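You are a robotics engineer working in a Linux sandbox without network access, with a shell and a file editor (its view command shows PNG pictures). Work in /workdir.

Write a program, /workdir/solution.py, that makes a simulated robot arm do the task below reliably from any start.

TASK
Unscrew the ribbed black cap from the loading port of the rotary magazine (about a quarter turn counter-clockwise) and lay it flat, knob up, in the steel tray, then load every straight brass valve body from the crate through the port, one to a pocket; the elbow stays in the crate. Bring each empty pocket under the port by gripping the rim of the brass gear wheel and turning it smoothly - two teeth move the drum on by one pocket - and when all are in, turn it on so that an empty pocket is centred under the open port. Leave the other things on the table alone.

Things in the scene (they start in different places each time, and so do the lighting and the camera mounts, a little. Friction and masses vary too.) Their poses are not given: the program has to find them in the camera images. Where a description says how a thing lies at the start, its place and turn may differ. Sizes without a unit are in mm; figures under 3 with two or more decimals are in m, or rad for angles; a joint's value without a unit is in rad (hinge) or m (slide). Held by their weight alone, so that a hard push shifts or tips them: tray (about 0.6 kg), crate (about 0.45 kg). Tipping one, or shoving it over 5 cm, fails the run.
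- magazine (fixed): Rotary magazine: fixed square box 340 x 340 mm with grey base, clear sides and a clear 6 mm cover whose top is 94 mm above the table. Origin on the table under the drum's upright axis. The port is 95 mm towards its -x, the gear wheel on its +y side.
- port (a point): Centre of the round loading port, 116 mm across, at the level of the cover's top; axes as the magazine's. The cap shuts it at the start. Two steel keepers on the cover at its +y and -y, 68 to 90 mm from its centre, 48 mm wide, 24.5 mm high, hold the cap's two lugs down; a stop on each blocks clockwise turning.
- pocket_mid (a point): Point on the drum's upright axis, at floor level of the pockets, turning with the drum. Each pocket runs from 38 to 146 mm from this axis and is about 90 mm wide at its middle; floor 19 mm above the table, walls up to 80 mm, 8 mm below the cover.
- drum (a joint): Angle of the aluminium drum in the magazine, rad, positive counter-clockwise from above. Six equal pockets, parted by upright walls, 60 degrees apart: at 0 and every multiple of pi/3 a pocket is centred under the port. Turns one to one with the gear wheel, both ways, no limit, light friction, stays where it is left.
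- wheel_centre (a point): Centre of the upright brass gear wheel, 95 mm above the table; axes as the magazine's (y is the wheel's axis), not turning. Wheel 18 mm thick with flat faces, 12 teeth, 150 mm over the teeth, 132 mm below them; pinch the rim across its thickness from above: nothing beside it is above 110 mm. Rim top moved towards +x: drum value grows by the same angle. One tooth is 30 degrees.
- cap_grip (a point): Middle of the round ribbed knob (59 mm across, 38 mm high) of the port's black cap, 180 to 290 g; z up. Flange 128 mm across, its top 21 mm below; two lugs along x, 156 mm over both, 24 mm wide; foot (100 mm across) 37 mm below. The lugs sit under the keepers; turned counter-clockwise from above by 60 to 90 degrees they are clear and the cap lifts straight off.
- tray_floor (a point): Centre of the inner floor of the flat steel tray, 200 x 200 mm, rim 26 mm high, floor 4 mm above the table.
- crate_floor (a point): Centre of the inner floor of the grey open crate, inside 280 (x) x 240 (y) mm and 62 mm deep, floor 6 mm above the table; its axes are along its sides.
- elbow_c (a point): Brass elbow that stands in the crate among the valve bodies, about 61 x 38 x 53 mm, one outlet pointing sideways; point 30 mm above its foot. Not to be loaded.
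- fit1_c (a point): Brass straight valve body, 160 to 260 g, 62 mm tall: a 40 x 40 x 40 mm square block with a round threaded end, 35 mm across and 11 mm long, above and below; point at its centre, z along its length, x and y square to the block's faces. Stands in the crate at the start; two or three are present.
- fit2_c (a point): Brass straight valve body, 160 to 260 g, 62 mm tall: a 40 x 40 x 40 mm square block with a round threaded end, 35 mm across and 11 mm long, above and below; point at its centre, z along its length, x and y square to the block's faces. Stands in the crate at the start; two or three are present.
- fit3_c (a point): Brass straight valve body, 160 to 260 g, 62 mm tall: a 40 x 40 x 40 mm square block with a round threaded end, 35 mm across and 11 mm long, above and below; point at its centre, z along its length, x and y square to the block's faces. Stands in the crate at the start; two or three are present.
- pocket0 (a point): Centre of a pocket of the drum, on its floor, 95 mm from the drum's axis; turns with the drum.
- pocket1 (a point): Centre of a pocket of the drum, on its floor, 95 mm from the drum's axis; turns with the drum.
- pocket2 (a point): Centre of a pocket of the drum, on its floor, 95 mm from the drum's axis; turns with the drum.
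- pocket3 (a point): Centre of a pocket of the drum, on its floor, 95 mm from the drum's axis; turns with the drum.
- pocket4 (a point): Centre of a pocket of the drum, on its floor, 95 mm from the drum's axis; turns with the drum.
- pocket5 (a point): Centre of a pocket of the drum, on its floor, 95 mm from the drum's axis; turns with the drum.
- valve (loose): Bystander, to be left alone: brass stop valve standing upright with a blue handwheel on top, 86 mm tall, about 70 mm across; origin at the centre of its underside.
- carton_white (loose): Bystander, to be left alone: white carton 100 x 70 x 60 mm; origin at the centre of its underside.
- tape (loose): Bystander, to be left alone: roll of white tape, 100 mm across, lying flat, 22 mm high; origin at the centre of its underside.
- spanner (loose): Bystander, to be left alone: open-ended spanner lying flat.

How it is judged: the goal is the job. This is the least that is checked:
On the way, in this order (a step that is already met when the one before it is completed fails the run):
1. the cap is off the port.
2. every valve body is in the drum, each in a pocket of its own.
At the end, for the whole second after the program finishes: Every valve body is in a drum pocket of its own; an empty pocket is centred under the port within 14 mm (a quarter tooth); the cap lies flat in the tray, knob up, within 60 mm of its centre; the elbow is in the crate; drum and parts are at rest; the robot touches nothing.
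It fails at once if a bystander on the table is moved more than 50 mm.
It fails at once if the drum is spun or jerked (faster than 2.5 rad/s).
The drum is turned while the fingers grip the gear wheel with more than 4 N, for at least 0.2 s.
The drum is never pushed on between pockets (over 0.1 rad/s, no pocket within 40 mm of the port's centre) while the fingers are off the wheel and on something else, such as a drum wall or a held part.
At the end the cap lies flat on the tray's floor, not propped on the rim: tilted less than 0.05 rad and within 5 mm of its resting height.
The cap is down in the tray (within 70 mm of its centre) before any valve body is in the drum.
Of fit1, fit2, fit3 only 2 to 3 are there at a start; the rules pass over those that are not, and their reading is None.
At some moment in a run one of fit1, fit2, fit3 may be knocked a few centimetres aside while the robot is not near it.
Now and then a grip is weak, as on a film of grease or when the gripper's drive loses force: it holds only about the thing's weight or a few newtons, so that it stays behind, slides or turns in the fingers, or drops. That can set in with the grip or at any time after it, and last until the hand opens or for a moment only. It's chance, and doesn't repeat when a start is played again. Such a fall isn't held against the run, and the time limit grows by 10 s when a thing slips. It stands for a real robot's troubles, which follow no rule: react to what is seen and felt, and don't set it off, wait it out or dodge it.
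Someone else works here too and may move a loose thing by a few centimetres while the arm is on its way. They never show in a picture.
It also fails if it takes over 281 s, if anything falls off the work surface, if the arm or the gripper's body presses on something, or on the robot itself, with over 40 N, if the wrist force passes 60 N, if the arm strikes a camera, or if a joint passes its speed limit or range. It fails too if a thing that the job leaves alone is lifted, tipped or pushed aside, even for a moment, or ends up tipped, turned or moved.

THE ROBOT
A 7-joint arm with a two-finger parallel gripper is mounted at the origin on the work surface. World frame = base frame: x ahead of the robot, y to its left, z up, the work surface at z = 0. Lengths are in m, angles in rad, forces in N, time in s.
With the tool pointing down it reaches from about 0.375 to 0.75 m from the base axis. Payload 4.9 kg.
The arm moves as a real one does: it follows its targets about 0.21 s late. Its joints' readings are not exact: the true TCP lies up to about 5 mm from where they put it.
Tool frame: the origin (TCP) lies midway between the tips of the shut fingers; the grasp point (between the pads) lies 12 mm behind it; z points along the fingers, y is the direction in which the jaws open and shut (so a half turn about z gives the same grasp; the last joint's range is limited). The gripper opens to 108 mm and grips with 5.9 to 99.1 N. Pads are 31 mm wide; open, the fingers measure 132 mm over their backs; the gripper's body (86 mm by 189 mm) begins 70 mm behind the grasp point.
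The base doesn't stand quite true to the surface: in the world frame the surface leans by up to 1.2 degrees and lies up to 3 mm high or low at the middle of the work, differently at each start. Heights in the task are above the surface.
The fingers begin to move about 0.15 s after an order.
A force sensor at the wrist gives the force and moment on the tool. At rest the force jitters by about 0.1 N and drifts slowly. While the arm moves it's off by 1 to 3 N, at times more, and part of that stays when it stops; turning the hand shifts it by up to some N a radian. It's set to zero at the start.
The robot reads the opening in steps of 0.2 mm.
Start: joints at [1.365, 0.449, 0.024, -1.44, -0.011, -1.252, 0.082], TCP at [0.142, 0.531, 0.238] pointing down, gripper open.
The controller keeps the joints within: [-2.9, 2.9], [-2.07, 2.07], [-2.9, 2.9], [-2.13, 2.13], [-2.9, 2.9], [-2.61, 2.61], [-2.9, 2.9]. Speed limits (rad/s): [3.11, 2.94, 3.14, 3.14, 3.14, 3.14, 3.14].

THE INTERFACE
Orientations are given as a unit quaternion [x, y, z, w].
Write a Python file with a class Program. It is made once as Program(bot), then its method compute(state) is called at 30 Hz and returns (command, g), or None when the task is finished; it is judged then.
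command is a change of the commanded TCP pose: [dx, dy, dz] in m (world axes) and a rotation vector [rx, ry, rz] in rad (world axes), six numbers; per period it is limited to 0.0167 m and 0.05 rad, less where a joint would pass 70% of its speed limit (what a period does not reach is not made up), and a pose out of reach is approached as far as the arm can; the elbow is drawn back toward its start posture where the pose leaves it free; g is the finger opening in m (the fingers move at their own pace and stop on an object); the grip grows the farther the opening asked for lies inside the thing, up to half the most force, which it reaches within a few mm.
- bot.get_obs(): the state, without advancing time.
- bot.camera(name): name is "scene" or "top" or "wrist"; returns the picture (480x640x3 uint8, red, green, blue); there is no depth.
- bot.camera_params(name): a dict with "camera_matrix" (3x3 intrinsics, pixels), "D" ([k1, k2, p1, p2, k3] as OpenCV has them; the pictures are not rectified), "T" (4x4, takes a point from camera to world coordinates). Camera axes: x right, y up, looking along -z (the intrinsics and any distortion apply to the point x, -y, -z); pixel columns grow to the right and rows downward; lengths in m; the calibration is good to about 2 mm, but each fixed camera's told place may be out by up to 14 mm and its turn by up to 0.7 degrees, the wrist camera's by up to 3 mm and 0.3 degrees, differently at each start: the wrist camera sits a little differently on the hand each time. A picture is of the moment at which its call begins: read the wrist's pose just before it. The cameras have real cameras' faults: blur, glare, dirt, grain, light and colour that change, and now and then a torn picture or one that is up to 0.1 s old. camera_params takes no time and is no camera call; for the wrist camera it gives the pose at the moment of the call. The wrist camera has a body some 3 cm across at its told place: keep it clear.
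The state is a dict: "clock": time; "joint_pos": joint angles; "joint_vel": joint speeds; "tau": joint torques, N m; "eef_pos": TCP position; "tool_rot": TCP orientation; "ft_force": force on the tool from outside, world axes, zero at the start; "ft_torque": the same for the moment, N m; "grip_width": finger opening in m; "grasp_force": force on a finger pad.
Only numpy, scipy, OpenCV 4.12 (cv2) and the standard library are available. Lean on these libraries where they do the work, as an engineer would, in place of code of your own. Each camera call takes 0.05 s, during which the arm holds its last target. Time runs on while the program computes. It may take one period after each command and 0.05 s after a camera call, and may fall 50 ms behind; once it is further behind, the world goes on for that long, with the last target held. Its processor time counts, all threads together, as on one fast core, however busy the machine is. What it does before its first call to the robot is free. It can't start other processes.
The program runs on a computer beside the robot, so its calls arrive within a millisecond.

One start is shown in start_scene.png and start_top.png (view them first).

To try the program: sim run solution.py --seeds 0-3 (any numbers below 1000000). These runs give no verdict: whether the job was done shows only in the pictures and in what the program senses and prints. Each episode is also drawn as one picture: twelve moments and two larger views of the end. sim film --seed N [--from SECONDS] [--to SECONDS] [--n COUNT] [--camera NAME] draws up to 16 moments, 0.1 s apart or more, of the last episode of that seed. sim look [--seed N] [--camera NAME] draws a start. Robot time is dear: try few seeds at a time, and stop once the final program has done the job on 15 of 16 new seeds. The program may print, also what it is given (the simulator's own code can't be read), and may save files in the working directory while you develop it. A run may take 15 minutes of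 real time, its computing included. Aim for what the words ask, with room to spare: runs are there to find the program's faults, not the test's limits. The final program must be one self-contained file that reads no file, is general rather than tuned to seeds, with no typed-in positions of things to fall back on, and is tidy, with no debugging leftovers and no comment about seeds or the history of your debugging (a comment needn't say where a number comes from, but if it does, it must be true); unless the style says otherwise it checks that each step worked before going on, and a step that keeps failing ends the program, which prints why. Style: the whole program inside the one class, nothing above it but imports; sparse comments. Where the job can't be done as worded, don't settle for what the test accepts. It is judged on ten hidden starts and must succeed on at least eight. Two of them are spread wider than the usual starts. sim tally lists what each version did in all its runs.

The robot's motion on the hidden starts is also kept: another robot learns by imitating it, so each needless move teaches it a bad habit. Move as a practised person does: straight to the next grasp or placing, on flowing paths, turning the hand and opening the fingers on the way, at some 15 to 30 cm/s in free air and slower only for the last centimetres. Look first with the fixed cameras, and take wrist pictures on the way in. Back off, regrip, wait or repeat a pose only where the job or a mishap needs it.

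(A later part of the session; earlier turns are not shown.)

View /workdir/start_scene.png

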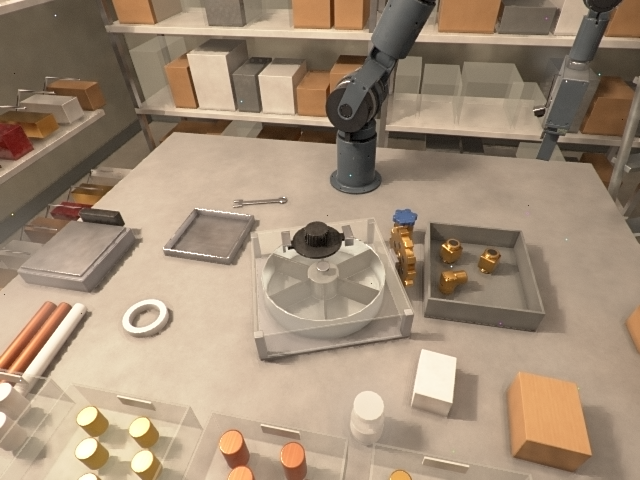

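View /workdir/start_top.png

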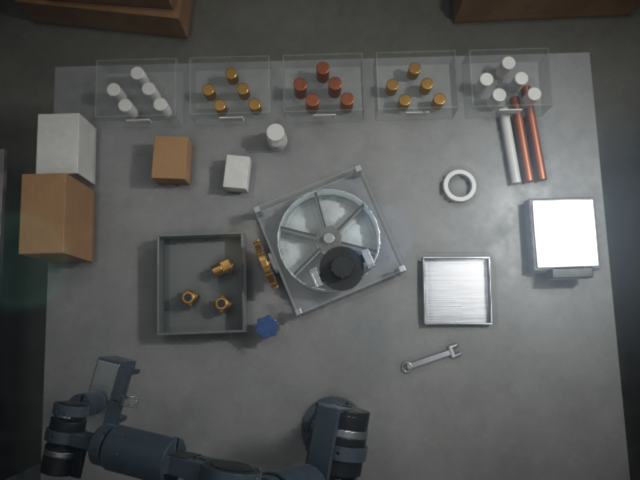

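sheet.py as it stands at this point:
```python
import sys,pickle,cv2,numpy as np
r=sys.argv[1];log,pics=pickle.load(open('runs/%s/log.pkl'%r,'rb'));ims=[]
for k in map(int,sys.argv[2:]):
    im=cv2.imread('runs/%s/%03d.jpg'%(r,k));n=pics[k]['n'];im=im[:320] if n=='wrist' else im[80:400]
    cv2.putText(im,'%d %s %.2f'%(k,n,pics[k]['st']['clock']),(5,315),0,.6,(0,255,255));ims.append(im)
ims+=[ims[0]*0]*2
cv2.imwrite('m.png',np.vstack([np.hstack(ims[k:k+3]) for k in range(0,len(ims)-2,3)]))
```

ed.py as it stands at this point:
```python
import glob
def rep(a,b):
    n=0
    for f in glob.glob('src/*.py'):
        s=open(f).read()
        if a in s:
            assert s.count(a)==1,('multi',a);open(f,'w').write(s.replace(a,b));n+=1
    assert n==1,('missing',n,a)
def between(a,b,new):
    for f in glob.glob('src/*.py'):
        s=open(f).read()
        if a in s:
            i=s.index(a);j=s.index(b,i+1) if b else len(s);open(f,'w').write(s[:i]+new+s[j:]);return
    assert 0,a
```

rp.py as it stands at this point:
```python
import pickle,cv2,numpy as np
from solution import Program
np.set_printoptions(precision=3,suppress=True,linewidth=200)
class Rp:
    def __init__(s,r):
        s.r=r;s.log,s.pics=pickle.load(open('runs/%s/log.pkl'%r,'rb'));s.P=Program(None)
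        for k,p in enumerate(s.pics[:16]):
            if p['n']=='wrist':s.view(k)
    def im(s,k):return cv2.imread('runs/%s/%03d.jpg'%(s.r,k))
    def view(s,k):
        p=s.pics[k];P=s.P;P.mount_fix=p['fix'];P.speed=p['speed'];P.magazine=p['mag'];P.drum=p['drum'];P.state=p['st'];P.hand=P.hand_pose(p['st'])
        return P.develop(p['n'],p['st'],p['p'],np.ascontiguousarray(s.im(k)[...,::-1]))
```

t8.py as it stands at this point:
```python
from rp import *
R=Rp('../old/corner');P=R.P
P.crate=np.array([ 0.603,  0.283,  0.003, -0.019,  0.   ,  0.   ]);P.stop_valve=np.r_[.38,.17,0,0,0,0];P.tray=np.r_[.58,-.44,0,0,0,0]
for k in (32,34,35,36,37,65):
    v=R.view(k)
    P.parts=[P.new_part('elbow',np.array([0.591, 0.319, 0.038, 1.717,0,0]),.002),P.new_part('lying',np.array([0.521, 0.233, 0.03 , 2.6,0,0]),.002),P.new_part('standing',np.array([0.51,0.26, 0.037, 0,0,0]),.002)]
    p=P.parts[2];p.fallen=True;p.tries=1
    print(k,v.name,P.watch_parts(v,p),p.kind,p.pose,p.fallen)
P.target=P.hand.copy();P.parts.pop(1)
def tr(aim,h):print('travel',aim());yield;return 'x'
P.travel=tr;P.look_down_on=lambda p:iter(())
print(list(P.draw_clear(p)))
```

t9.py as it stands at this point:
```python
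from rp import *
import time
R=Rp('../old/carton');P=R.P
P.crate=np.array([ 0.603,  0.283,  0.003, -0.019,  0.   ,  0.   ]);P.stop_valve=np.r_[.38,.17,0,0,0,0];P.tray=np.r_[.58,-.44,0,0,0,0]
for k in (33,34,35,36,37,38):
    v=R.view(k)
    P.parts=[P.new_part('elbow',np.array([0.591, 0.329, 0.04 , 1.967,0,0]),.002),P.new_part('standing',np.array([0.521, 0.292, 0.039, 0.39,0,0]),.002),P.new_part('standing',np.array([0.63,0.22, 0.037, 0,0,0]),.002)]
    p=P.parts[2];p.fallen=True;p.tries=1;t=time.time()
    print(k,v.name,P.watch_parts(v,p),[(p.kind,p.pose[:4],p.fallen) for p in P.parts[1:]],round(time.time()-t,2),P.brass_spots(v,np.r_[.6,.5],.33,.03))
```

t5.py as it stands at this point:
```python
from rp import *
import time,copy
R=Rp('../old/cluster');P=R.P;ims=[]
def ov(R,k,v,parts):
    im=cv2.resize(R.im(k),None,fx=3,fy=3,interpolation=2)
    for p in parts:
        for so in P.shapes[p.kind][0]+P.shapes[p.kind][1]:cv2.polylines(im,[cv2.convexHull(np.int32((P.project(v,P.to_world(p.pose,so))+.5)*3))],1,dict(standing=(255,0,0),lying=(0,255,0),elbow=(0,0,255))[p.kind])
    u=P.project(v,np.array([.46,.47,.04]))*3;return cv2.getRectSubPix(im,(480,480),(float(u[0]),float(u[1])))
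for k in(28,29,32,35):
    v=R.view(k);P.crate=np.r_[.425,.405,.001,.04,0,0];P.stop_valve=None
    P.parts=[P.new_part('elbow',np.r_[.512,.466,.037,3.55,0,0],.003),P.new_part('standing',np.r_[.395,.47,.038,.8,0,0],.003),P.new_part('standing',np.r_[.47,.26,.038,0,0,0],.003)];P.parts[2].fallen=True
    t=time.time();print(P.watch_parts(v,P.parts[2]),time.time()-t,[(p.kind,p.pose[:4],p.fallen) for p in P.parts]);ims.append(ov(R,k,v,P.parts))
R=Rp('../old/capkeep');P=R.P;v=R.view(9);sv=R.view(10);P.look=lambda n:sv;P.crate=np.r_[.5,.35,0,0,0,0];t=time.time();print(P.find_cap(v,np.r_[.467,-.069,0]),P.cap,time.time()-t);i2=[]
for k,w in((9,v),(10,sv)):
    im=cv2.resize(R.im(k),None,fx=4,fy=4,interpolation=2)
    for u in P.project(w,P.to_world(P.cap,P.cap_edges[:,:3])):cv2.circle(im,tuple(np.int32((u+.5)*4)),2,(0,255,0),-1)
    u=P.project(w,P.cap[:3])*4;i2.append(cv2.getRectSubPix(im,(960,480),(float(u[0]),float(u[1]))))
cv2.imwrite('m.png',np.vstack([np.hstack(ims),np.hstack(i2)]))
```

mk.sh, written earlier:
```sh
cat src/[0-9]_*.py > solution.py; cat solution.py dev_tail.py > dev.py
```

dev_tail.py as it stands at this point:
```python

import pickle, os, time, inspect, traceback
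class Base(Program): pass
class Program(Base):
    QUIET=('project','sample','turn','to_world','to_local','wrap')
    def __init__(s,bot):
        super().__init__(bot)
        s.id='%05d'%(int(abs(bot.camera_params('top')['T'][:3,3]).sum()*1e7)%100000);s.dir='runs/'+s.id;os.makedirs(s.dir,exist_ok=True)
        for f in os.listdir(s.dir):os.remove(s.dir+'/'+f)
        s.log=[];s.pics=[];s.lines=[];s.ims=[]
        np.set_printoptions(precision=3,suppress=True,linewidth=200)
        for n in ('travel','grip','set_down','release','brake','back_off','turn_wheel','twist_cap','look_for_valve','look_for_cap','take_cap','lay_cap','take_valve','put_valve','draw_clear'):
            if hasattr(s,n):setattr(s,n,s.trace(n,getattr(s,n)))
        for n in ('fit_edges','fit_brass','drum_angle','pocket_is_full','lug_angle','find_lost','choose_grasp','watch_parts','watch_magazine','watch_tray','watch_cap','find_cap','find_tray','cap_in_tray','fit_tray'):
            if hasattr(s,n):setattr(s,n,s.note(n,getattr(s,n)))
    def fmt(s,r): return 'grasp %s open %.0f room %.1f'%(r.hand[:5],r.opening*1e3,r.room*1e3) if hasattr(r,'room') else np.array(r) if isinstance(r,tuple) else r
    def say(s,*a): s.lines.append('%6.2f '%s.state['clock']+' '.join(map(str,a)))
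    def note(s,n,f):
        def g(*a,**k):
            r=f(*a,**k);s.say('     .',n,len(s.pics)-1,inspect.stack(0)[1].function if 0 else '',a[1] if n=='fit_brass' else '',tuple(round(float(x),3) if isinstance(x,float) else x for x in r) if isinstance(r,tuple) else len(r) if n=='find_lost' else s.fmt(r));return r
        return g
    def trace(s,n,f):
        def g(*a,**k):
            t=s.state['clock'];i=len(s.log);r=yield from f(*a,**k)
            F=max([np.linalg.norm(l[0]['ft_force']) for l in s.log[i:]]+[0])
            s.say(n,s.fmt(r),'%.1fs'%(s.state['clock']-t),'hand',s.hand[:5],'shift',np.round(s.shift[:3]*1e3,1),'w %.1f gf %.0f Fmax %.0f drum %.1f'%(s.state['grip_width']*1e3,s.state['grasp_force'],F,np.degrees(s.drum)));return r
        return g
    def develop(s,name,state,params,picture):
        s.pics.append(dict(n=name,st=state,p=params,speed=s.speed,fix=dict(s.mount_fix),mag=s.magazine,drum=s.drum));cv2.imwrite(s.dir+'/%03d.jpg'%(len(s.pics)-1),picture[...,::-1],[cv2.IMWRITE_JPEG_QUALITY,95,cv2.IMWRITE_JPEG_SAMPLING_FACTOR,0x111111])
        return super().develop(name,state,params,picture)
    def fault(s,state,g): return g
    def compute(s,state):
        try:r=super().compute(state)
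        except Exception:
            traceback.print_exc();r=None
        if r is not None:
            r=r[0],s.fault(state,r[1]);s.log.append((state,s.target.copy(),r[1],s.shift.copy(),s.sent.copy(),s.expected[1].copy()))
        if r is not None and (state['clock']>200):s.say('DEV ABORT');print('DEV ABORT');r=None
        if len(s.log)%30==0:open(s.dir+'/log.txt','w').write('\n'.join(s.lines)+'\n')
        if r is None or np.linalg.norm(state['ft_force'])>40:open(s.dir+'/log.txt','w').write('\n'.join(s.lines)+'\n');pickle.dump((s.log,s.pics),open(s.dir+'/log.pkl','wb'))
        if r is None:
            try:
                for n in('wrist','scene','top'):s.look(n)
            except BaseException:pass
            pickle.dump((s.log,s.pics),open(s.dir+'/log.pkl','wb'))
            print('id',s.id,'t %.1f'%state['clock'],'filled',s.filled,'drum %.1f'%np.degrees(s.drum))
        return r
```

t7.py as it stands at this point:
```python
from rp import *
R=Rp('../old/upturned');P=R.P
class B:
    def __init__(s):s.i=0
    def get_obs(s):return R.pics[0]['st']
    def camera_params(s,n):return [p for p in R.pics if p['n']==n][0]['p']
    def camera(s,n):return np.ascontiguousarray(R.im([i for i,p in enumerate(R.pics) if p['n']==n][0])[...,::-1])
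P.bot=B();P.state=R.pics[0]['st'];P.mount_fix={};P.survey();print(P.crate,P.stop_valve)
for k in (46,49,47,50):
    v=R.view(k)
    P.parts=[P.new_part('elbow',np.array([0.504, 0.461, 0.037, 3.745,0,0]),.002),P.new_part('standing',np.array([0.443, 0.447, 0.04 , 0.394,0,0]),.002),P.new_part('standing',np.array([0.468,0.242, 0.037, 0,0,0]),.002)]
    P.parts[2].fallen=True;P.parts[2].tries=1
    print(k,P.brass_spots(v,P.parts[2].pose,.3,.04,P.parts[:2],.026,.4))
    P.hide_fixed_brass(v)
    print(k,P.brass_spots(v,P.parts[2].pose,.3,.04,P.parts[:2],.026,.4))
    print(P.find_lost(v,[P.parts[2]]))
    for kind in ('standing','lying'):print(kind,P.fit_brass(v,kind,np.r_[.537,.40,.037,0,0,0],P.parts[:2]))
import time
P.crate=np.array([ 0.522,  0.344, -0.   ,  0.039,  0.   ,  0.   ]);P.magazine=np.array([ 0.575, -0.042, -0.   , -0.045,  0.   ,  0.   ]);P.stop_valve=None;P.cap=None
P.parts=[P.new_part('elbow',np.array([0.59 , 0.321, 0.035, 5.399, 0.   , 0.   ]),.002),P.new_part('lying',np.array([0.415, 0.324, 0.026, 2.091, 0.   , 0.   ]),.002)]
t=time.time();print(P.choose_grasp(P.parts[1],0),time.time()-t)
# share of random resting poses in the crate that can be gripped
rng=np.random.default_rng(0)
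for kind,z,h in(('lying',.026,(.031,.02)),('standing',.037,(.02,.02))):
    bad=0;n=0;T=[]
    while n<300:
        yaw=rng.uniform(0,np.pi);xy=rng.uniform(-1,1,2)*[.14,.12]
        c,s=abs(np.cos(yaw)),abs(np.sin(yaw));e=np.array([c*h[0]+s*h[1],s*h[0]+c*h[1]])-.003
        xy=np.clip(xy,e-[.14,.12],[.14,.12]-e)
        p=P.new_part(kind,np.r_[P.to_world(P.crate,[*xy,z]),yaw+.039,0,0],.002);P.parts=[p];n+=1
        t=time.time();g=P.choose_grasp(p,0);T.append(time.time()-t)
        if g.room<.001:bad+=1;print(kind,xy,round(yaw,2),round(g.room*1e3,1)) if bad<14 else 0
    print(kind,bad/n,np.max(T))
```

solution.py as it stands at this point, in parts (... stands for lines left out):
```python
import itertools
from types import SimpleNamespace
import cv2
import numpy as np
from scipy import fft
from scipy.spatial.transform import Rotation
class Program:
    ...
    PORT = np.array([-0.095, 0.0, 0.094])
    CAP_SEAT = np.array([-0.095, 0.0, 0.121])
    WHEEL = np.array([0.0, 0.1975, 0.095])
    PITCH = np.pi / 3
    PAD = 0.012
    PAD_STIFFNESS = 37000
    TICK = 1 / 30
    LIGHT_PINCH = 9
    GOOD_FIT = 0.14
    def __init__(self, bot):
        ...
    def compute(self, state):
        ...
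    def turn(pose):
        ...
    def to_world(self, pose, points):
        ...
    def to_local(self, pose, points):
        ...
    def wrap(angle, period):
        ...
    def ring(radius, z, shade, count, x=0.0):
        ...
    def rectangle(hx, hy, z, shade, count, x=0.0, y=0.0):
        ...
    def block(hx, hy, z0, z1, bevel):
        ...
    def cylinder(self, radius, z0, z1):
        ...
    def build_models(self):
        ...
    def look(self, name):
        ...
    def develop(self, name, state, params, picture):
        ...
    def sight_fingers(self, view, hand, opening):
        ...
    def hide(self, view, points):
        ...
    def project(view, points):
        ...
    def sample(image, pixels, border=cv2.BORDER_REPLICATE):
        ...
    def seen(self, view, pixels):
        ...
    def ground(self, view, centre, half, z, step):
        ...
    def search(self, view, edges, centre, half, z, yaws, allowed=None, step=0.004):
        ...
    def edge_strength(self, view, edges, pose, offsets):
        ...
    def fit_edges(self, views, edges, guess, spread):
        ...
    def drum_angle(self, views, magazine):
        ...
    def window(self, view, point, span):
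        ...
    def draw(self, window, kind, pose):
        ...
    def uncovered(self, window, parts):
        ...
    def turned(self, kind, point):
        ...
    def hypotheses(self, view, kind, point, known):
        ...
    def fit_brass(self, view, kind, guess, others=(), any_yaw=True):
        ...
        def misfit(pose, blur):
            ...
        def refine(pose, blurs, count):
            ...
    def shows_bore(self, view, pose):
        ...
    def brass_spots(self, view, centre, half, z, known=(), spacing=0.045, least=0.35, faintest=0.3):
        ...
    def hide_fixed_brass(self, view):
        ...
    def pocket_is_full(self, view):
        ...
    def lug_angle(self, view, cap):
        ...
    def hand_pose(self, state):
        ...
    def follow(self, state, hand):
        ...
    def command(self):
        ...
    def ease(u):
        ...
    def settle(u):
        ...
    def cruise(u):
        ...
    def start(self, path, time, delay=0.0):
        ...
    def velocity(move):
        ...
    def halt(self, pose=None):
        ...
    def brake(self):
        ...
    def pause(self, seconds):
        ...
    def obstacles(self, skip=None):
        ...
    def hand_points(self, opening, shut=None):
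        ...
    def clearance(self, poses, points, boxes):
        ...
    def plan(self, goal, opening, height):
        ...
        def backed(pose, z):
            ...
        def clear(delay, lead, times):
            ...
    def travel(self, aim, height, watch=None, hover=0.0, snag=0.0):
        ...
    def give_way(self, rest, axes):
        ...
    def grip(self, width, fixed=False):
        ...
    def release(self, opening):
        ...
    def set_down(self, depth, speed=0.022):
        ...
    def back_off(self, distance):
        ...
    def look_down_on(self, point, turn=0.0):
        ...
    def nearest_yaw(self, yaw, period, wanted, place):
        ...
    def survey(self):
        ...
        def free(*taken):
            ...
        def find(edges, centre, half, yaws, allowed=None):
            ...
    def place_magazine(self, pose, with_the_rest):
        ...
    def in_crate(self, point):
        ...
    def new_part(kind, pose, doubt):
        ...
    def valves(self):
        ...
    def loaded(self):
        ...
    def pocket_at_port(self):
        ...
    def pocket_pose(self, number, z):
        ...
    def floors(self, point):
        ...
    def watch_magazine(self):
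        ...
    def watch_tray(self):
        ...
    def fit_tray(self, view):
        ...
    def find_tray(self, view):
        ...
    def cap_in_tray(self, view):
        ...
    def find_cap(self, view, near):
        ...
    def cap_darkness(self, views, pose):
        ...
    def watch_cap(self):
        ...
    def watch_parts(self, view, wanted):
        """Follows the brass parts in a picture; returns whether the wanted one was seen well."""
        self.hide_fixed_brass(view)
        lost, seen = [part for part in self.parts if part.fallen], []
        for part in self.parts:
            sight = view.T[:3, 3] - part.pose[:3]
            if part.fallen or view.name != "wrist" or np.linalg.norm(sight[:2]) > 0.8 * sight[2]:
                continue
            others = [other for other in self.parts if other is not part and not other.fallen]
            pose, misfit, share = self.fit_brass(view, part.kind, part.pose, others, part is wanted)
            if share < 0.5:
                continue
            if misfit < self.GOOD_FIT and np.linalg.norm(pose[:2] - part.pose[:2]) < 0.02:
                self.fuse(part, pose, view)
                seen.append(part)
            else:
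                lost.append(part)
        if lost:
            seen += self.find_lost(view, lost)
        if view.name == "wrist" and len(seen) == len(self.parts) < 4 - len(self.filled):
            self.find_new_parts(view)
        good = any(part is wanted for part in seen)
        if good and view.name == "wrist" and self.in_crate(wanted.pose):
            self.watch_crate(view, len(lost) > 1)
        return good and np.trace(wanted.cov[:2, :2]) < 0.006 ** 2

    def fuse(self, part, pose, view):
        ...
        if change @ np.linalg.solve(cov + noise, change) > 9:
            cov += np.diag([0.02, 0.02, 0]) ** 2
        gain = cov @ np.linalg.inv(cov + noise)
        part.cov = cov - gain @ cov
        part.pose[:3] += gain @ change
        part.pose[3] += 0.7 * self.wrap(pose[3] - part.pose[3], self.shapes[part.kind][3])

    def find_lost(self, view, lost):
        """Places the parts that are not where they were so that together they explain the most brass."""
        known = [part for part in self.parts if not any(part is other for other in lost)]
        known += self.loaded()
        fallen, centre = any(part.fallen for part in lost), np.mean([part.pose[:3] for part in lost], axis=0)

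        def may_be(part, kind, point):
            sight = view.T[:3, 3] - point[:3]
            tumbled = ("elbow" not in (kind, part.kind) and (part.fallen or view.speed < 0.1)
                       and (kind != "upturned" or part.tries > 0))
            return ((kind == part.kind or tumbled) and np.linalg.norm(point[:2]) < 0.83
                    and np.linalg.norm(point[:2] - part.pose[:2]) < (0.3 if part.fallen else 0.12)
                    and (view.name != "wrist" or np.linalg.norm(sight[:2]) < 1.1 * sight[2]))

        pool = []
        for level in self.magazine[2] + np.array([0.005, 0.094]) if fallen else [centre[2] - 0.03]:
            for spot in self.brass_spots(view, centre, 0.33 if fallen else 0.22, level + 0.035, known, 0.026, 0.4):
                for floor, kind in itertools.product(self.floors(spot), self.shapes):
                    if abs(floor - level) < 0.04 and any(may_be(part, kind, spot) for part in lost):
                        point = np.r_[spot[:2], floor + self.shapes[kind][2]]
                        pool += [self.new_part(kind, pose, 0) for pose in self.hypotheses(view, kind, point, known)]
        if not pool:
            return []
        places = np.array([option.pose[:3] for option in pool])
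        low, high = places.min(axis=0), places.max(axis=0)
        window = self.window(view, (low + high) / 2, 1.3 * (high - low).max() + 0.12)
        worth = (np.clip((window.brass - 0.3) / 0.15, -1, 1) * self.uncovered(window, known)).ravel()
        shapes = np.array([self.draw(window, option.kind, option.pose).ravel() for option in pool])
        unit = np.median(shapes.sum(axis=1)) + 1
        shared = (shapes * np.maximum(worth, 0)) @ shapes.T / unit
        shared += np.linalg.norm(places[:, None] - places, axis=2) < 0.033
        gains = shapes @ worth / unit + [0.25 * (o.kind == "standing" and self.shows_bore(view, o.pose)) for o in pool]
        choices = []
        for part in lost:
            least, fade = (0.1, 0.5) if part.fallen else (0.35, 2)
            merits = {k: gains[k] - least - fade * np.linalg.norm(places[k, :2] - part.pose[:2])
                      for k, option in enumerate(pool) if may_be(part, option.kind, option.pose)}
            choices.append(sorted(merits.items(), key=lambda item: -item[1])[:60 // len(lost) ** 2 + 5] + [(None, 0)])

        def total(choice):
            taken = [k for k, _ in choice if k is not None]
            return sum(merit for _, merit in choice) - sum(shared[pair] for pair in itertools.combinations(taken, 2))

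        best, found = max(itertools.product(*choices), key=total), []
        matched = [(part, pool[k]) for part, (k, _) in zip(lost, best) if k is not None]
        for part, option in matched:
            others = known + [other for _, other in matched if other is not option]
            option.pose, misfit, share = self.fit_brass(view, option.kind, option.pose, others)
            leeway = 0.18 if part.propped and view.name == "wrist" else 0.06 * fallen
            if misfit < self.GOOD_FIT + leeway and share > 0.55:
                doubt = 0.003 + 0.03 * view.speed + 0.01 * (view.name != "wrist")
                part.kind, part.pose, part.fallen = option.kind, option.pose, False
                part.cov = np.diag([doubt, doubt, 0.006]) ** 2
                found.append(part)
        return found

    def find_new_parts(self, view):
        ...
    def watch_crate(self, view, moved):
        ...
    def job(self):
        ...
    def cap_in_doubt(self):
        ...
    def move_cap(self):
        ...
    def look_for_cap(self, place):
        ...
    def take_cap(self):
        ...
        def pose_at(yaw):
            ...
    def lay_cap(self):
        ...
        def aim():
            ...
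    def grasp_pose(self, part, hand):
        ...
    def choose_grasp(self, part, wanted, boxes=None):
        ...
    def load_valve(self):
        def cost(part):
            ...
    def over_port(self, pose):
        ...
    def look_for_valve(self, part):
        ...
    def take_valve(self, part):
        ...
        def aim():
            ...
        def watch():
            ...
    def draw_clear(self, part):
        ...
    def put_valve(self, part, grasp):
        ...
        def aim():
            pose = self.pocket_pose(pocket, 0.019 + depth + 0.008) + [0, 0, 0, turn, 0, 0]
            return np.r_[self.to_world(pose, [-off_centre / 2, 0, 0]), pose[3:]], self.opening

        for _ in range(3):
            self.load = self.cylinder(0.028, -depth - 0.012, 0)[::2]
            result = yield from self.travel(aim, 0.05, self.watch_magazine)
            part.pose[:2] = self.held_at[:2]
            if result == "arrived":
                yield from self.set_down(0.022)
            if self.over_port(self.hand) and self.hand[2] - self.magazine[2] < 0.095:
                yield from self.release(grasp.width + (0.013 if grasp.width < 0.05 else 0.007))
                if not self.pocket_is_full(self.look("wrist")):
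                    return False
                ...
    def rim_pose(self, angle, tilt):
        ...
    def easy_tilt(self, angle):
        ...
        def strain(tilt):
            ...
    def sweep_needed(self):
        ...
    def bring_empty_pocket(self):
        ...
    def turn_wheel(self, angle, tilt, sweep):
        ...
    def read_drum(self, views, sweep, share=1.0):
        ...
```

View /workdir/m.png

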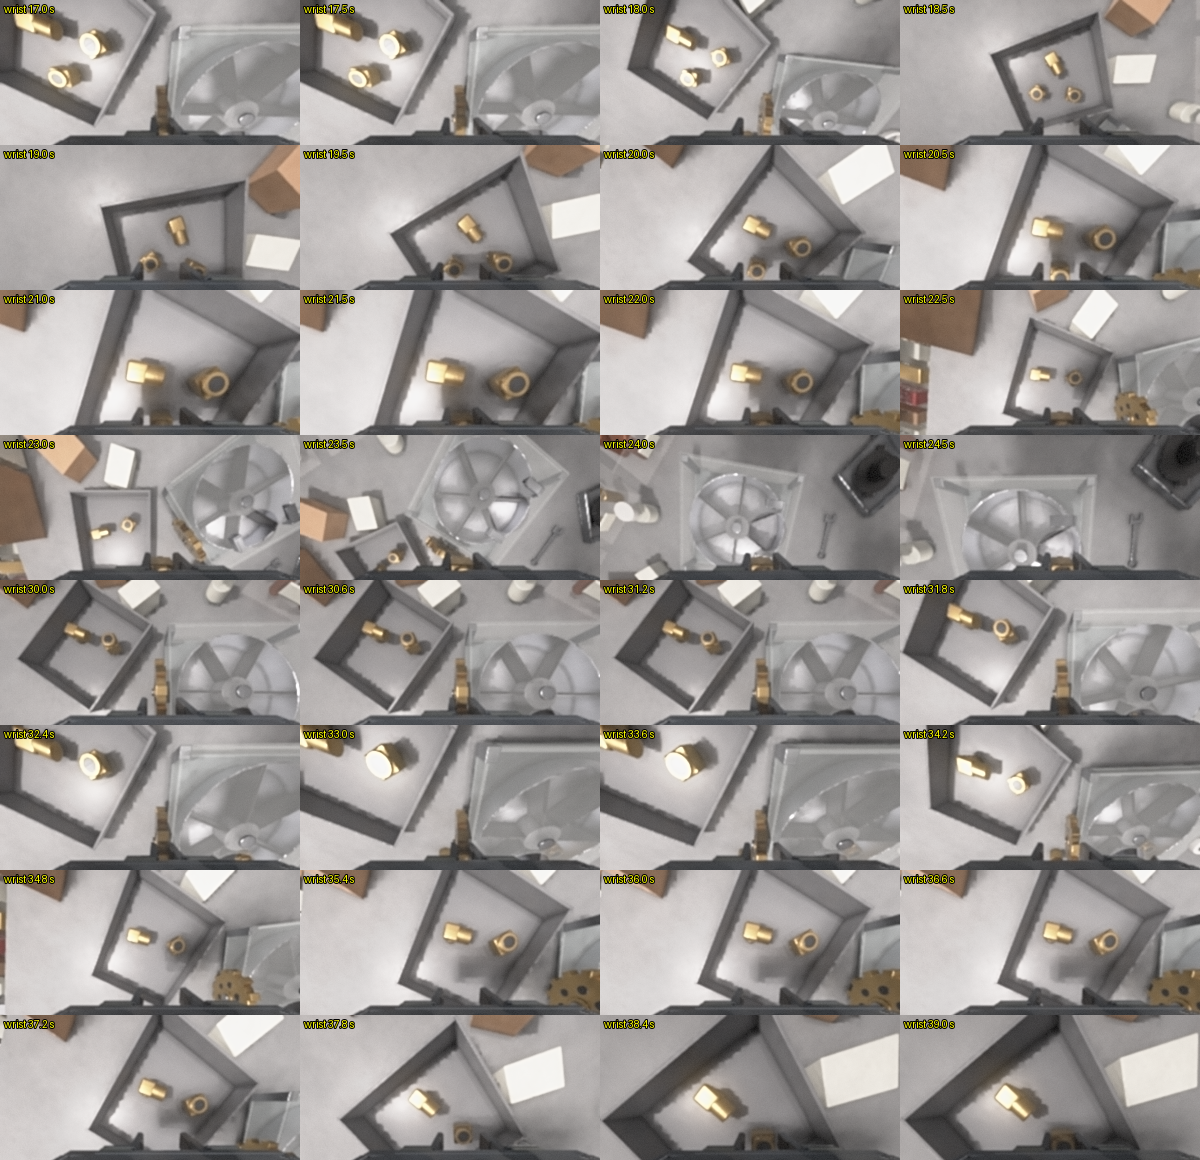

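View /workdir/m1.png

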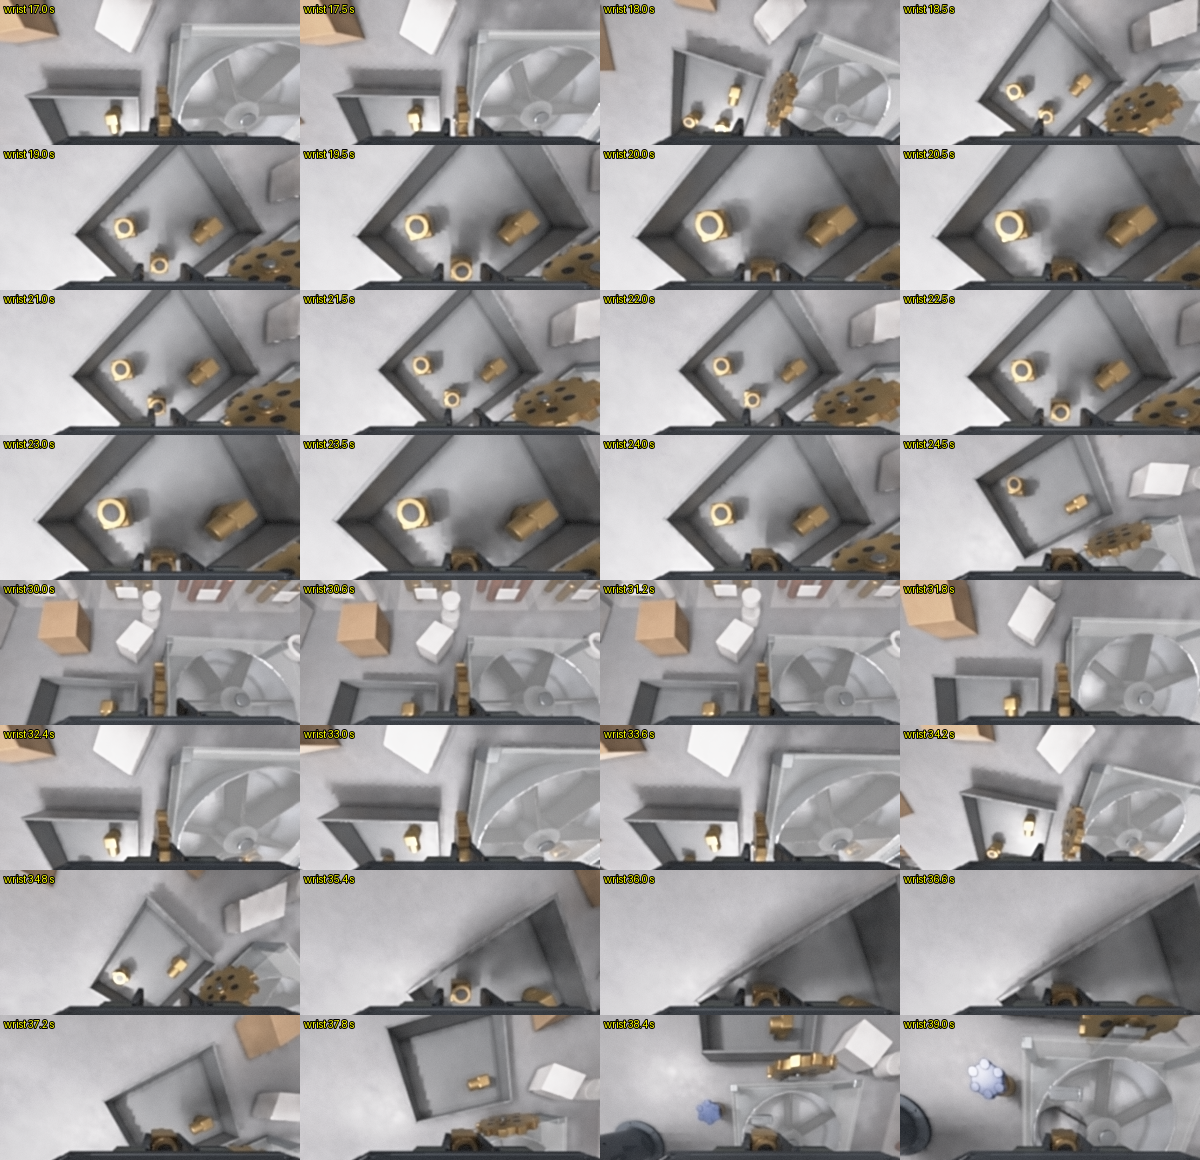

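```bash
cd /workdir && rm -rf runs/*; sed "s/state\['clock'\]>200/state['clock']>38/" dev.py > exp.py; sim run exp.py --seeds 600 | cut -c1-150; awk '$1<.1 && /fit_brass/ || $1>17.3 && $1<22 || $1>33.6' runs/*/log.txt | grep -v fit_edges| cut -c1-150; sim film --seed 600 --from 17 --to 20 --n 4 >/dev/null
```

```text
seed 600: ran (39.46 s, 0.12 s of it while the program computed)
  peaks (forces smoothed over 0.04 s; joint_speed as a share of its limit): {'wrist_N': 22.62, 'joint_speed': 0.43}; upsets: ['fit3 knocked at 14.7 s'
  printed:
    A valve body is not where it should be: looking for it.
    A valve body is not where it should be: looking for it.
    DEV ABORT
    id 68669 t 38.0 filled {1} drum 117.5
seed 600 drawn, picture: /workdir/pics/film_115_600.png
1 run
  0.00      . fit_brass 0  standing (array([0.498, 0.48 , 0.037, 1.257, 0.   , 0.   ]), 0.412, 1.0)
  0.00      . fit_brass 0  elbow (array([0.495, 0.489, 0.037, 4.823, 0.   , 0.   ]), 0.072, 1.0)
  0.00      . fit_brass 0  standing (array([0.521, 0.376, 0.037, 0.972, 0.   , 0.   ]), 0.018, 1.0)
  0.00      . fit_brass 0  standing (array([0.389, 0.431, 0.037, 0.416, 0.   , 0.   ]), 0.053, 1.0)
 17.57      . fit_brass 25  standing (array([0.551, 0.374, 0.039, 0.623, 0.   , 0.   ]), 0.289, 1.0)
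 17.57      . find_lost 25   0
 17.57      . watch_parts 25   False
 17.86      . fit_brass 26  elbow (array([0.525, 0.486, 0.039, 4.944, 0.   , 0.   ]), 0.048, 1.0)
 17.86      . fit_brass 26  standing (array([0.554, 0.371, 0.039, 0.856, 0.   , 0.   ]), 0.231, 1.0)
 17.86      . fit_brass 26  standing (array([0.456, 0.413, 0.039, 0.654, 0.   , 0.   ]), -0.032, 0.611)
 17.86      . find_lost 26   1
 17.86      . watch_parts 26   False
 17.86      . choose_grasp 26   grasp [-0.    -0.016 -0.004  1.571  0.   ] open 66 room 10.8
 18.14      . fit_brass 27  elbow (array([0.521, 0.5  , 0.039, 5.036, 0.   , 0.   ]), 0.298, 1.0)
 18.14      . fit_brass 27  standing (array([0.457, 0.415, 0.039, 0.72 , 0.   , 0.   ]), -0.034, 0.662)
 18.14      . fit_brass 27  standing (array([0.395, 0.435, 0.039, 0.44 , 0.   , 0.   ]), 0.259, 0.885)
 18.14      . fit_brass 27  elbow (array([0.529, 0.475, 0.038, 1.822, 0.   , 0.   ]), 0.143, 1.0)
 18.14      . find_lost 27   0
 18.14      . watch_parts 27   False
 18.43      . fit_brass 28  elbow (array([0.524, 0.49 , 0.039, 5.048, 0.   , 0.   ]), 0.11, 1.0)
 18.43      . fit_brass 28  standing (array([0.455, 0.418, 0.039, 0.472, 0.   , 0.   ]), -0.025, 0.736)
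 18.43      . fit_brass 28  standing (array([ 0.411,  0.424,  0.039, -0.189,  0.   ,  0.   ]), 0.706, 0.72)
 18.43      . find_lost 28   0
 18.43      . watch_parts 28   False
 18.71      . fit_brass 29  elbow (array([0.523, 0.49 , 0.039, 4.933, 0.   , 0.   ]), 0.019, 1.0)
 18.71      . fit_brass 29  standing (array([0.449, 0.419, 0.039, 0.395, 0.   , 0.   ]), -0.04, 0.677)
 18.71      . fit_brass 29  standing (array([0.429, 0.435, 0.039, 0.303, 0.   , 0.   ]), 0.542, 0.662)
 18.71      . find_lost 29   0
 18.71      . watch_parts 29   False
 18.71      . choose_grasp 29   grasp [ 0.016  0.    -0.004  0.     0.   ] open 66 room 8.2
 18.99      . fit_brass 30  elbow (array([0.523, 0.489, 0.038, 4.887, 0.   , 0.   ]), 0.042, 1.0)
 18.99      . fit_brass 30  standing (array([0.449, 0.419, 0.039, 0.342, 0.   , 0.   ]), -0.034, 0.58)
 18.99      . fit_brass 30  standing (array([0.427, 0.443, 0.039, 0.07 , 0.   , 0.   ]), 0.487, 0.712)
 18.99      . find_lost 30   0
 18.99      . watch_parts 30   True
 21.04 travel arrived 3.8s hand [0.467 0.423 0.037 0.372 0.   ] shift [-84.4  52.5  -0.6] w 66.0 gf 0 Fmax 3 drum 59.5
 21.51 grip True 0.5s hand [ 0.467  0.423  0.034  0.371 -0.001] shift [-84.4  52.5  -0.6] w 39.8 gf 50 Fmax 8 drum 59.5
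 21.51 take_valve grasp [ 0.016  0.    -0.004  0.     0.   ] open 66 room 8.2 4.2s hand [ 0.467  0.423  0.034  0.371 -0.001] shift [-84.4  52.5  -0.6]
 33.83      . watch_parts 54   False
 34.11      . watch_parts 55   False
 34.39      . fit_brass 56  elbow (array([0.526, 0.503, 0.037, 5.162, 0.   , 0.   ]), 0.433, 1.0)
 34.39      . fit_brass 56  standing (array([0.448, 0.419, 0.039, 0.511, 0.   , 0.   ]), 0.561, 1.0)
 34.39      . fit_brass 56  elbow (array([0.532, 0.479, 0.038, 1.844, 0.   , 0.   ]), 0.329, 1.0)
 34.39      . find_lost 56   0
 34.39      . watch_parts 56   False
 34.67      . fit_brass 57  elbow (array([0.532, 0.485, 0.037, 4.9  , 0.   , 0.   ]), 0.255, 1.0)
 34.67      . fit_brass 57  standing (array([0.443, 0.431, 0.039, 0.547, 0.   , 0.   ]), 0.59, 1.0)
 34.67      . find_lost 57   0
 34.67      . watch_parts 57   False
 34.96      . fit_brass 58  elbow (array([0.525, 0.489, 0.037, 4.953, 0.   , 0.   ]), 0.048, 1.0)
 34.96      . fit_brass 58  standing (array([0.414, 0.423, 0.039, 0.275, 0.   , 0.   ]), 0.816, 0.787)
 34.96      . find_lost 58   0
 34.96      . watch_parts 58   False
 35.24      . fit_brass 59  elbow (array([0.524, 0.489, 0.037, 4.918, 0.   , 0.   ]), 0.021, 1.0)
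 35.24      . fit_brass 59  standing (array([0.422, 0.425, 0.039, 0.453, 0.   , 0.   ]), 0.791, 1.0)
 35.24      . find_lost 59   0
 35.24      . watch_parts 59   False
 35.52      . fit_brass 60  elbow (array([0.523, 0.489, 0.037, 4.921, 0.   , 0.   ]), 0.023, 1.0)
 35.52      . fit_brass 60  standing (array([0.421, 0.427, 0.039, 1.021, 0.   , 0.   ]), 0.771, 1.0)
 35.52      . find_lost 60   0
 35.52      . watch_parts 60   False
 35.81      . fit_brass 61  elbow (array([0.523, 0.489, 0.037, 4.919, 0.   , 0.   ]), 0.021, 1.0)
 35.81      . fit_brass 61  standing (array([0.423, 0.429, 0.039, 0.982, 0.   , 0.   ]), 0.714, 1.0)
 35.81      . find_lost 61   0
 35.81      . watch_parts 61   False
 36.09      . fit_brass 62  elbow (array([0.523, 0.489, 0.037, 4.921, 0.   , 0.   ]), 0.02, 1.0)
 36.09      . fit_brass 62  standing (array([0.423, 0.427, 0.039, 1.008, 0.   , 0.   ]), 0.732, 1.0)
 36.09      . find_lost 62   0
 36.09      . watch_parts 62   False
 36.24 travel unsure 2.7s hand [ 0.42   0.424  0.104  0.416 -0.   ] shift [0. 0. 0.] w 66.0 gf 0 Fmax 4 drum 117.5
 36.24 take_valve None 2.7s hand [ 0.42   0.424  0.104  0.416 -0.   ] shift [0. 0. 0.] w 66.0 gf 0 Fmax 4 drum 117.5
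 36.44 release None 0.2s hand [ 0.42   0.424  0.104  0.416 -0.   ] shift [0. 0. 0.] w 68.8 gf 0 Fmax 0 drum 117.5
 36.64      . fit_brass 64  elbow (array([0.523, 0.489, 0.037, 4.914, 0.   , 0.   ]), 0.02, 1.0)
 36.64      . fit_brass 64  standing (array([0.55 , 0.376, 0.039, 0.926, 0.   , 0.   ]), -0.034, 1.0)
 36.64      . find_lost 64   1
 36.64      . watch_parts 64   True
 36.64 look_for_valve None 0.2s hand [ 0.42   0.424  0.104  0.416 -0.   ] shift [0. 0. 0.] w 74.9 gf 0 Fmax 0 drum 117.5
 36.64      . choose_grasp 64   grasp [ 0.     0.    -0.004  0.     0.   ] open 66 room 29.5
 36.64      . choose_grasp 64   grasp [ 0.     0.    -0.004  0.     0.   ] open 66 room 29.5
 36.64      . fit_brass 65  elbow (array([0.523, 0.489, 0.037, 4.917, 0.   , 0.   ]), 0.02, 1.0)
 36.64      . fit_brass 65  standing (array([0.55 , 0.376, 0.039, 0.934, 0.   , 0.   ]), -0.037, 1.0)
 36.64      . watch_parts 65   True
 36.92      . fit_brass 66  elbow (array([0.523, 0.489, 0.037, 4.919, 0.   , 0.   ]), 0.022, 1.0)
 36.92      . fit_brass 66  standing (array([0.55 , 0.376, 0.039, 0.935, 0.   , 0.   ]), -0.037, 1.0)
 36.92      . watch_parts 66   True
 37.21      . fit_brass 67  elbow (array([0.524, 0.489, 0.037, 4.922, 0.   , 0.   ]), 0.013, 1.0)
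 37.21      . fit_brass 67  standing (array([0.55 , 0.375, 0.039, 0.933, 0.   , 0.   ]), -0.039, 1.0)
 37.21      . watch_parts 67   True
 37.49      . fit_brass 68  elbow (array([0.525, 0.489, 0.037, 4.949, 0.   , 0.   ]), 0.048, 1.0)
 37.49      . fit_brass 68  standing (array([0.55 , 0.375, 0.039, 0.933, 0.   , 0.   ]), -0.003, 1.0)
 37.49      . watch_parts 68   True
 38.01 DEV ABORT
```

```bash
cd /workdir && awk '$1>24 && $1<29.5' runs/*/log.txt | grep -v -E "fit_edges|watch_mag"| cut -c1-150; k=$(grep pocket_is_full runs/*/log.txt | grep False | awk '$1>24 && $1<27{print $4}' | head -1); python3 sheet.py 68669 26 $k $((k+1))
```

View /workdir/m.png

```text
 25.11 travel arrived 3.6s hand [ 0.525 -0.041  0.073 -1.029 -0.   ] shift [-0.2 -0.1  0. ] w 39.9 gf 13 Fmax 12 drum 59.5
 25.68 set_down True 0.6s hand [ 0.525 -0.04   0.047 -1.026 -0.001] shift [0. 0. 0.] w 39.9 gf 12 Fmax 3 drum 59.5
 25.88 release None 0.2s hand [ 0.525 -0.04   0.047 -1.027 -0.001] shift [0. 0. 0.] w 42.8 gf 0 Fmax 22 drum 59.5
 25.88      . pocket_is_full 37   False
 25.88 put_valve False 4.4s hand [ 0.525 -0.04   0.047 -1.027 -0.001] shift [0. 0. 0.] w 42.8 gf 0 Fmax 22 drum 59.5
 25.96 release None 0.1s hand [ 0.525 -0.04   0.046 -1.026 -0.   ] shift [0. 0. 0.] w 50.6 gf 0 Fmax 1 drum 59.5
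 26.16      . find_lost 39   0
 26.16      . watch_parts 39   False
 27.59 travel arrived 1.4s hand [ 0.506 -0.009  0.243 -1.026 -0.002] shift [0. 0. 0.] w 66.0 gf 0 Fmax 2 drum 59.5
 27.86      . fit_brass 42  standing (array([ 0.517, -0.023,  0.052,  0.533,  0.   ,  0.   ]), 0.04, 1.0)
 27.86      . find_lost 42   1
 27.86      . watch_parts 42   True
 27.86 look_for_valve None 1.9s hand [ 0.504 -0.006  0.248 -1.026  0.   ] shift [0. 0. 0.] w 66.0 gf 0 Fmax 2 drum 59.5
 27.86      . drum_angle 43   -0.008726646259971438
 28.16      . drum_angle 44   -0.008726646259971438
 28.44      . drum_angle 45   -0.008726646259971438
 29.01      . drum_angle 47   -0.008726646259971438
```

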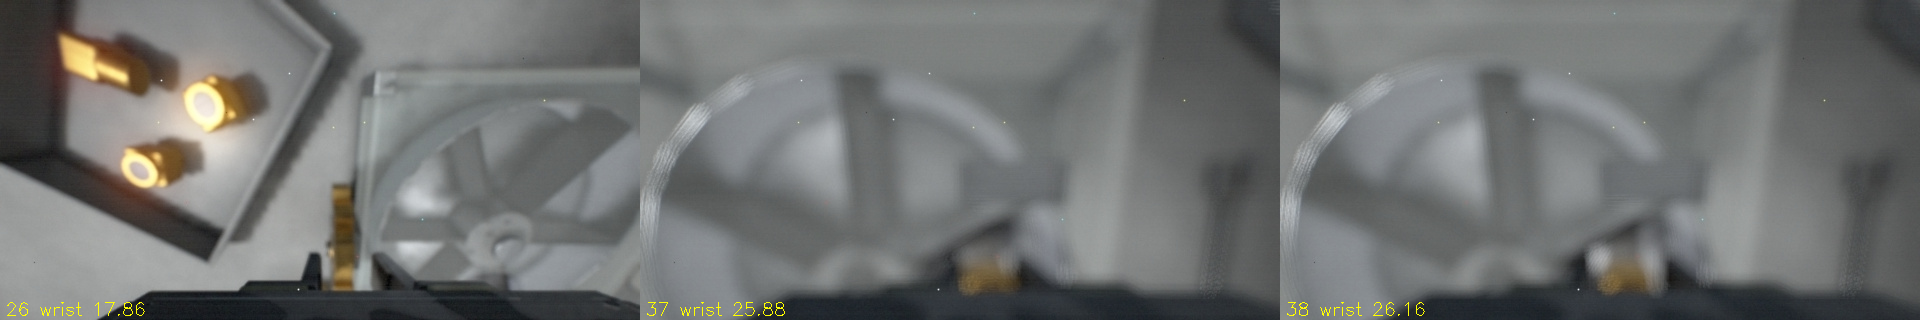

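```bash
cd /workdir && mv runs/68669 old/swap; python3 - <<'E'
from ed import *
rep('''                yield from self.release(grasp.width + (0.013 if grasp.width < 0.05 else 0.007))
                if not self.pocket_is_full(self.look("wrist")):
''','''                held = self.state["grasp_force"] > 1 and self.state["grip_width"] > 0.03
                yield from self.release(grasp.width + (0.013 if grasp.width < 0.05 else 0.007))
                if not held and not self.pocket_is_full(self.look("wrist")):
''')
rep('''            seen += self.find_lost(view, lost)''','''            seen += self.find_lost(view, lost, seen)''')
rep('''    def find_lost(self, view, lost):''','''    def find_lost(self, view, lost, seen):''')
rep('''        known += self.loaded()
''','''        unchecked = [part for part in known if not any(part is other for other in seen)]
        known += self.loaded()
''')
rep('''            return ((kind == part.kind or tumbled) and np.linalg.norm(point[:2]) < 0.83
                    and np.linalg.norm(point[:2] - part.pose[:2]) < (0.3 if part.fallen else 0.12)''','''            reach = 0.3 if part.fallen else min([0.17] + [np.linalg.norm(point[:2] - p.pose[:2]) for p in unchecked])
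            return ((kind == part.kind or tumbled) and np.linalg.norm(point[:2]) < 0.83
                    and np.linalg.norm(point[:2] - part.pose[:2]) < reach''')
E
sh mk.sh; python3 -m pyflakes solution.py; awk 'length>120' solution.py; cat > t21.py <<'E'
from rp import *
import time
R=Rp('../old/swap');P=R.P;P.crate=np.r_[.5,.45,0,0,0,0];P.stop_valve=None
P.parts=[P.new_part('elbow',np.r_[.524,.489,.039,4.82,0,0],.02),P.new_part('standing',np.r_[.55,.376,.039,.97,0,0],.02),P.new_part('standing',np.r_[.418,.431,.039,.416,0,0],.02)]
for k in range(25,31):
    t=time.time();print(k,P.watch_parts(R.view(k),P.parts[1]),[p.pose[[0,1,3]] for p in P.parts],round(time.time()-t,2))
E
python3 t21.py; sed -i 's/P.find_lost(v,\[P.parts\[2\]\])/P.find_lost(v,[P.parts[2]],[])/' t7.py; python3 t7.py | grep -c upturned; python3 t8.py | head -6; python3 t9.py | cut -c1-150; python3 t5.py | cut -c1-220
```

```text
25 False [array([0.524, 0.489, 4.82 ]), array([0.55 , 0.376, 0.97 ]), array([0.418, 0.431, 0.416])] 0.08
26 False [array([0.525, 0.486, 4.907]), array([0.55 , 0.376, 0.97 ]), array([0.418, 0.431, 0.416])] 0.07
27 False [array([0.525, 0.486, 4.907]), array([0.55 , 0.376, 0.981]), array([0.418, 0.431, 0.416])] 0.36
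28 False [array([0.525, 0.486, 5.006]), array([0.55 , 0.376, 0.983]), array([0.452, 0.419, 0.452])] 0.12
29 False [array([0.525, 0.487, 4.958]), array([0.55 , 0.376, 0.961]), array([0.451, 0.419, 0.389])] 0.08
30 False [array([0.524, 0.488, 4.919]), array([0.55 , 0.376, 0.961]), array([0.45 , 0.418, 0.365])] 0.07
3
32 wrist True lying [0.492 0.37  0.029 1.612 0.    0.   ] False
34 wrist True lying [0.492 0.368 0.029 1.622 0.    0.   ] False
35 top False standing [0.51  0.26  0.037 0.    0.    0.   ] True
36 scene False lying [0.483 0.366 0.029 1.534 0.    0.   ] False
37 wrist True lying [0.492 0.369 0.029 1.625 0.    0.   ] False
65 wrist True lying [0.492 0.369 0.029 1.613 0.    0.   ] False
33 wrist True [('standing', array([0.52 , 0.291, 0.039, 0.359]), False), ('lying', array([0.625, 0.247, 0.029, 2.318]), False)] 0.13 [array([0.624, 0.
34 top False [('standing', array([0.521, 0.292, 0.039, 0.39 ]), False), ('standing', array([0.63 , 0.22 , 0.037, 0.   ]), True)] 0.01 [array([0.594, 0
35 wrist True [('standing', array([0.522, 0.292, 0.039, 0.389]), False), ('lying', array([0.627, 0.248, 0.029, 2.303]), False)] 0.13 [array([0.627, 0.
36 wrist True [('standing', array([0.539, 0.252, 0.04 , 0.407]), False), ('lying', array([0.626, 0.248, 0.029, 2.299]), False)] 0.17 [array([0.627, 0.
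37 top False [('standing', array([0.521, 0.292, 0.039, 0.39 ]), False), ('standing', array([0.63 , 0.22 , 0.037, 0.   ]), True)] 0.01 []
38 wrist True [('standing', array([0.521, 0.292, 0.039, 0.39 ]), False), ('upturned', array([0.621, 0.255, 0.04 , 0.748]), False)] 0.1 [array([0.627, 
True 0.3816549777984619 [('elbow', array([0.511, 0.465, 0.037, 3.586]), False), ('standing', array([0.391, 0.497, 0.038, 0.852]), False), ('lying', array([0.44 , 0.47 , 0.027, 2.218]), False)]
True 0.3753039836883545 [('elbow', array([0.512, 0.466, 0.037, 3.606]), False), ('standing', array([0.391, 0.497, 0.038, 0.851]), False), ('lying', array([0.441, 0.469, 0.027, 2.205]), False)]
True 0.4053831100463867 [('elbow', array([0.512, 0.466, 0.037, 3.582]), False), ('standing', array([0.393, 0.498, 0.038, 0.717]), False), ('lying', array([0.444, 0.471, 0.027, 2.235]), False)]
True 0.43768835067749023 [('elbow', array([0.512, 0.466, 0.037, 3.562]), False), ('standing', array([0.393, 0.497, 0.038, 0.745]), False), ('lying', array([0.444, 0.471, 0.027, 2.166]), False)]
True [ 0.477 -0.048  0.128  0.     0.148 -0.363] 0.31046152114868164
```

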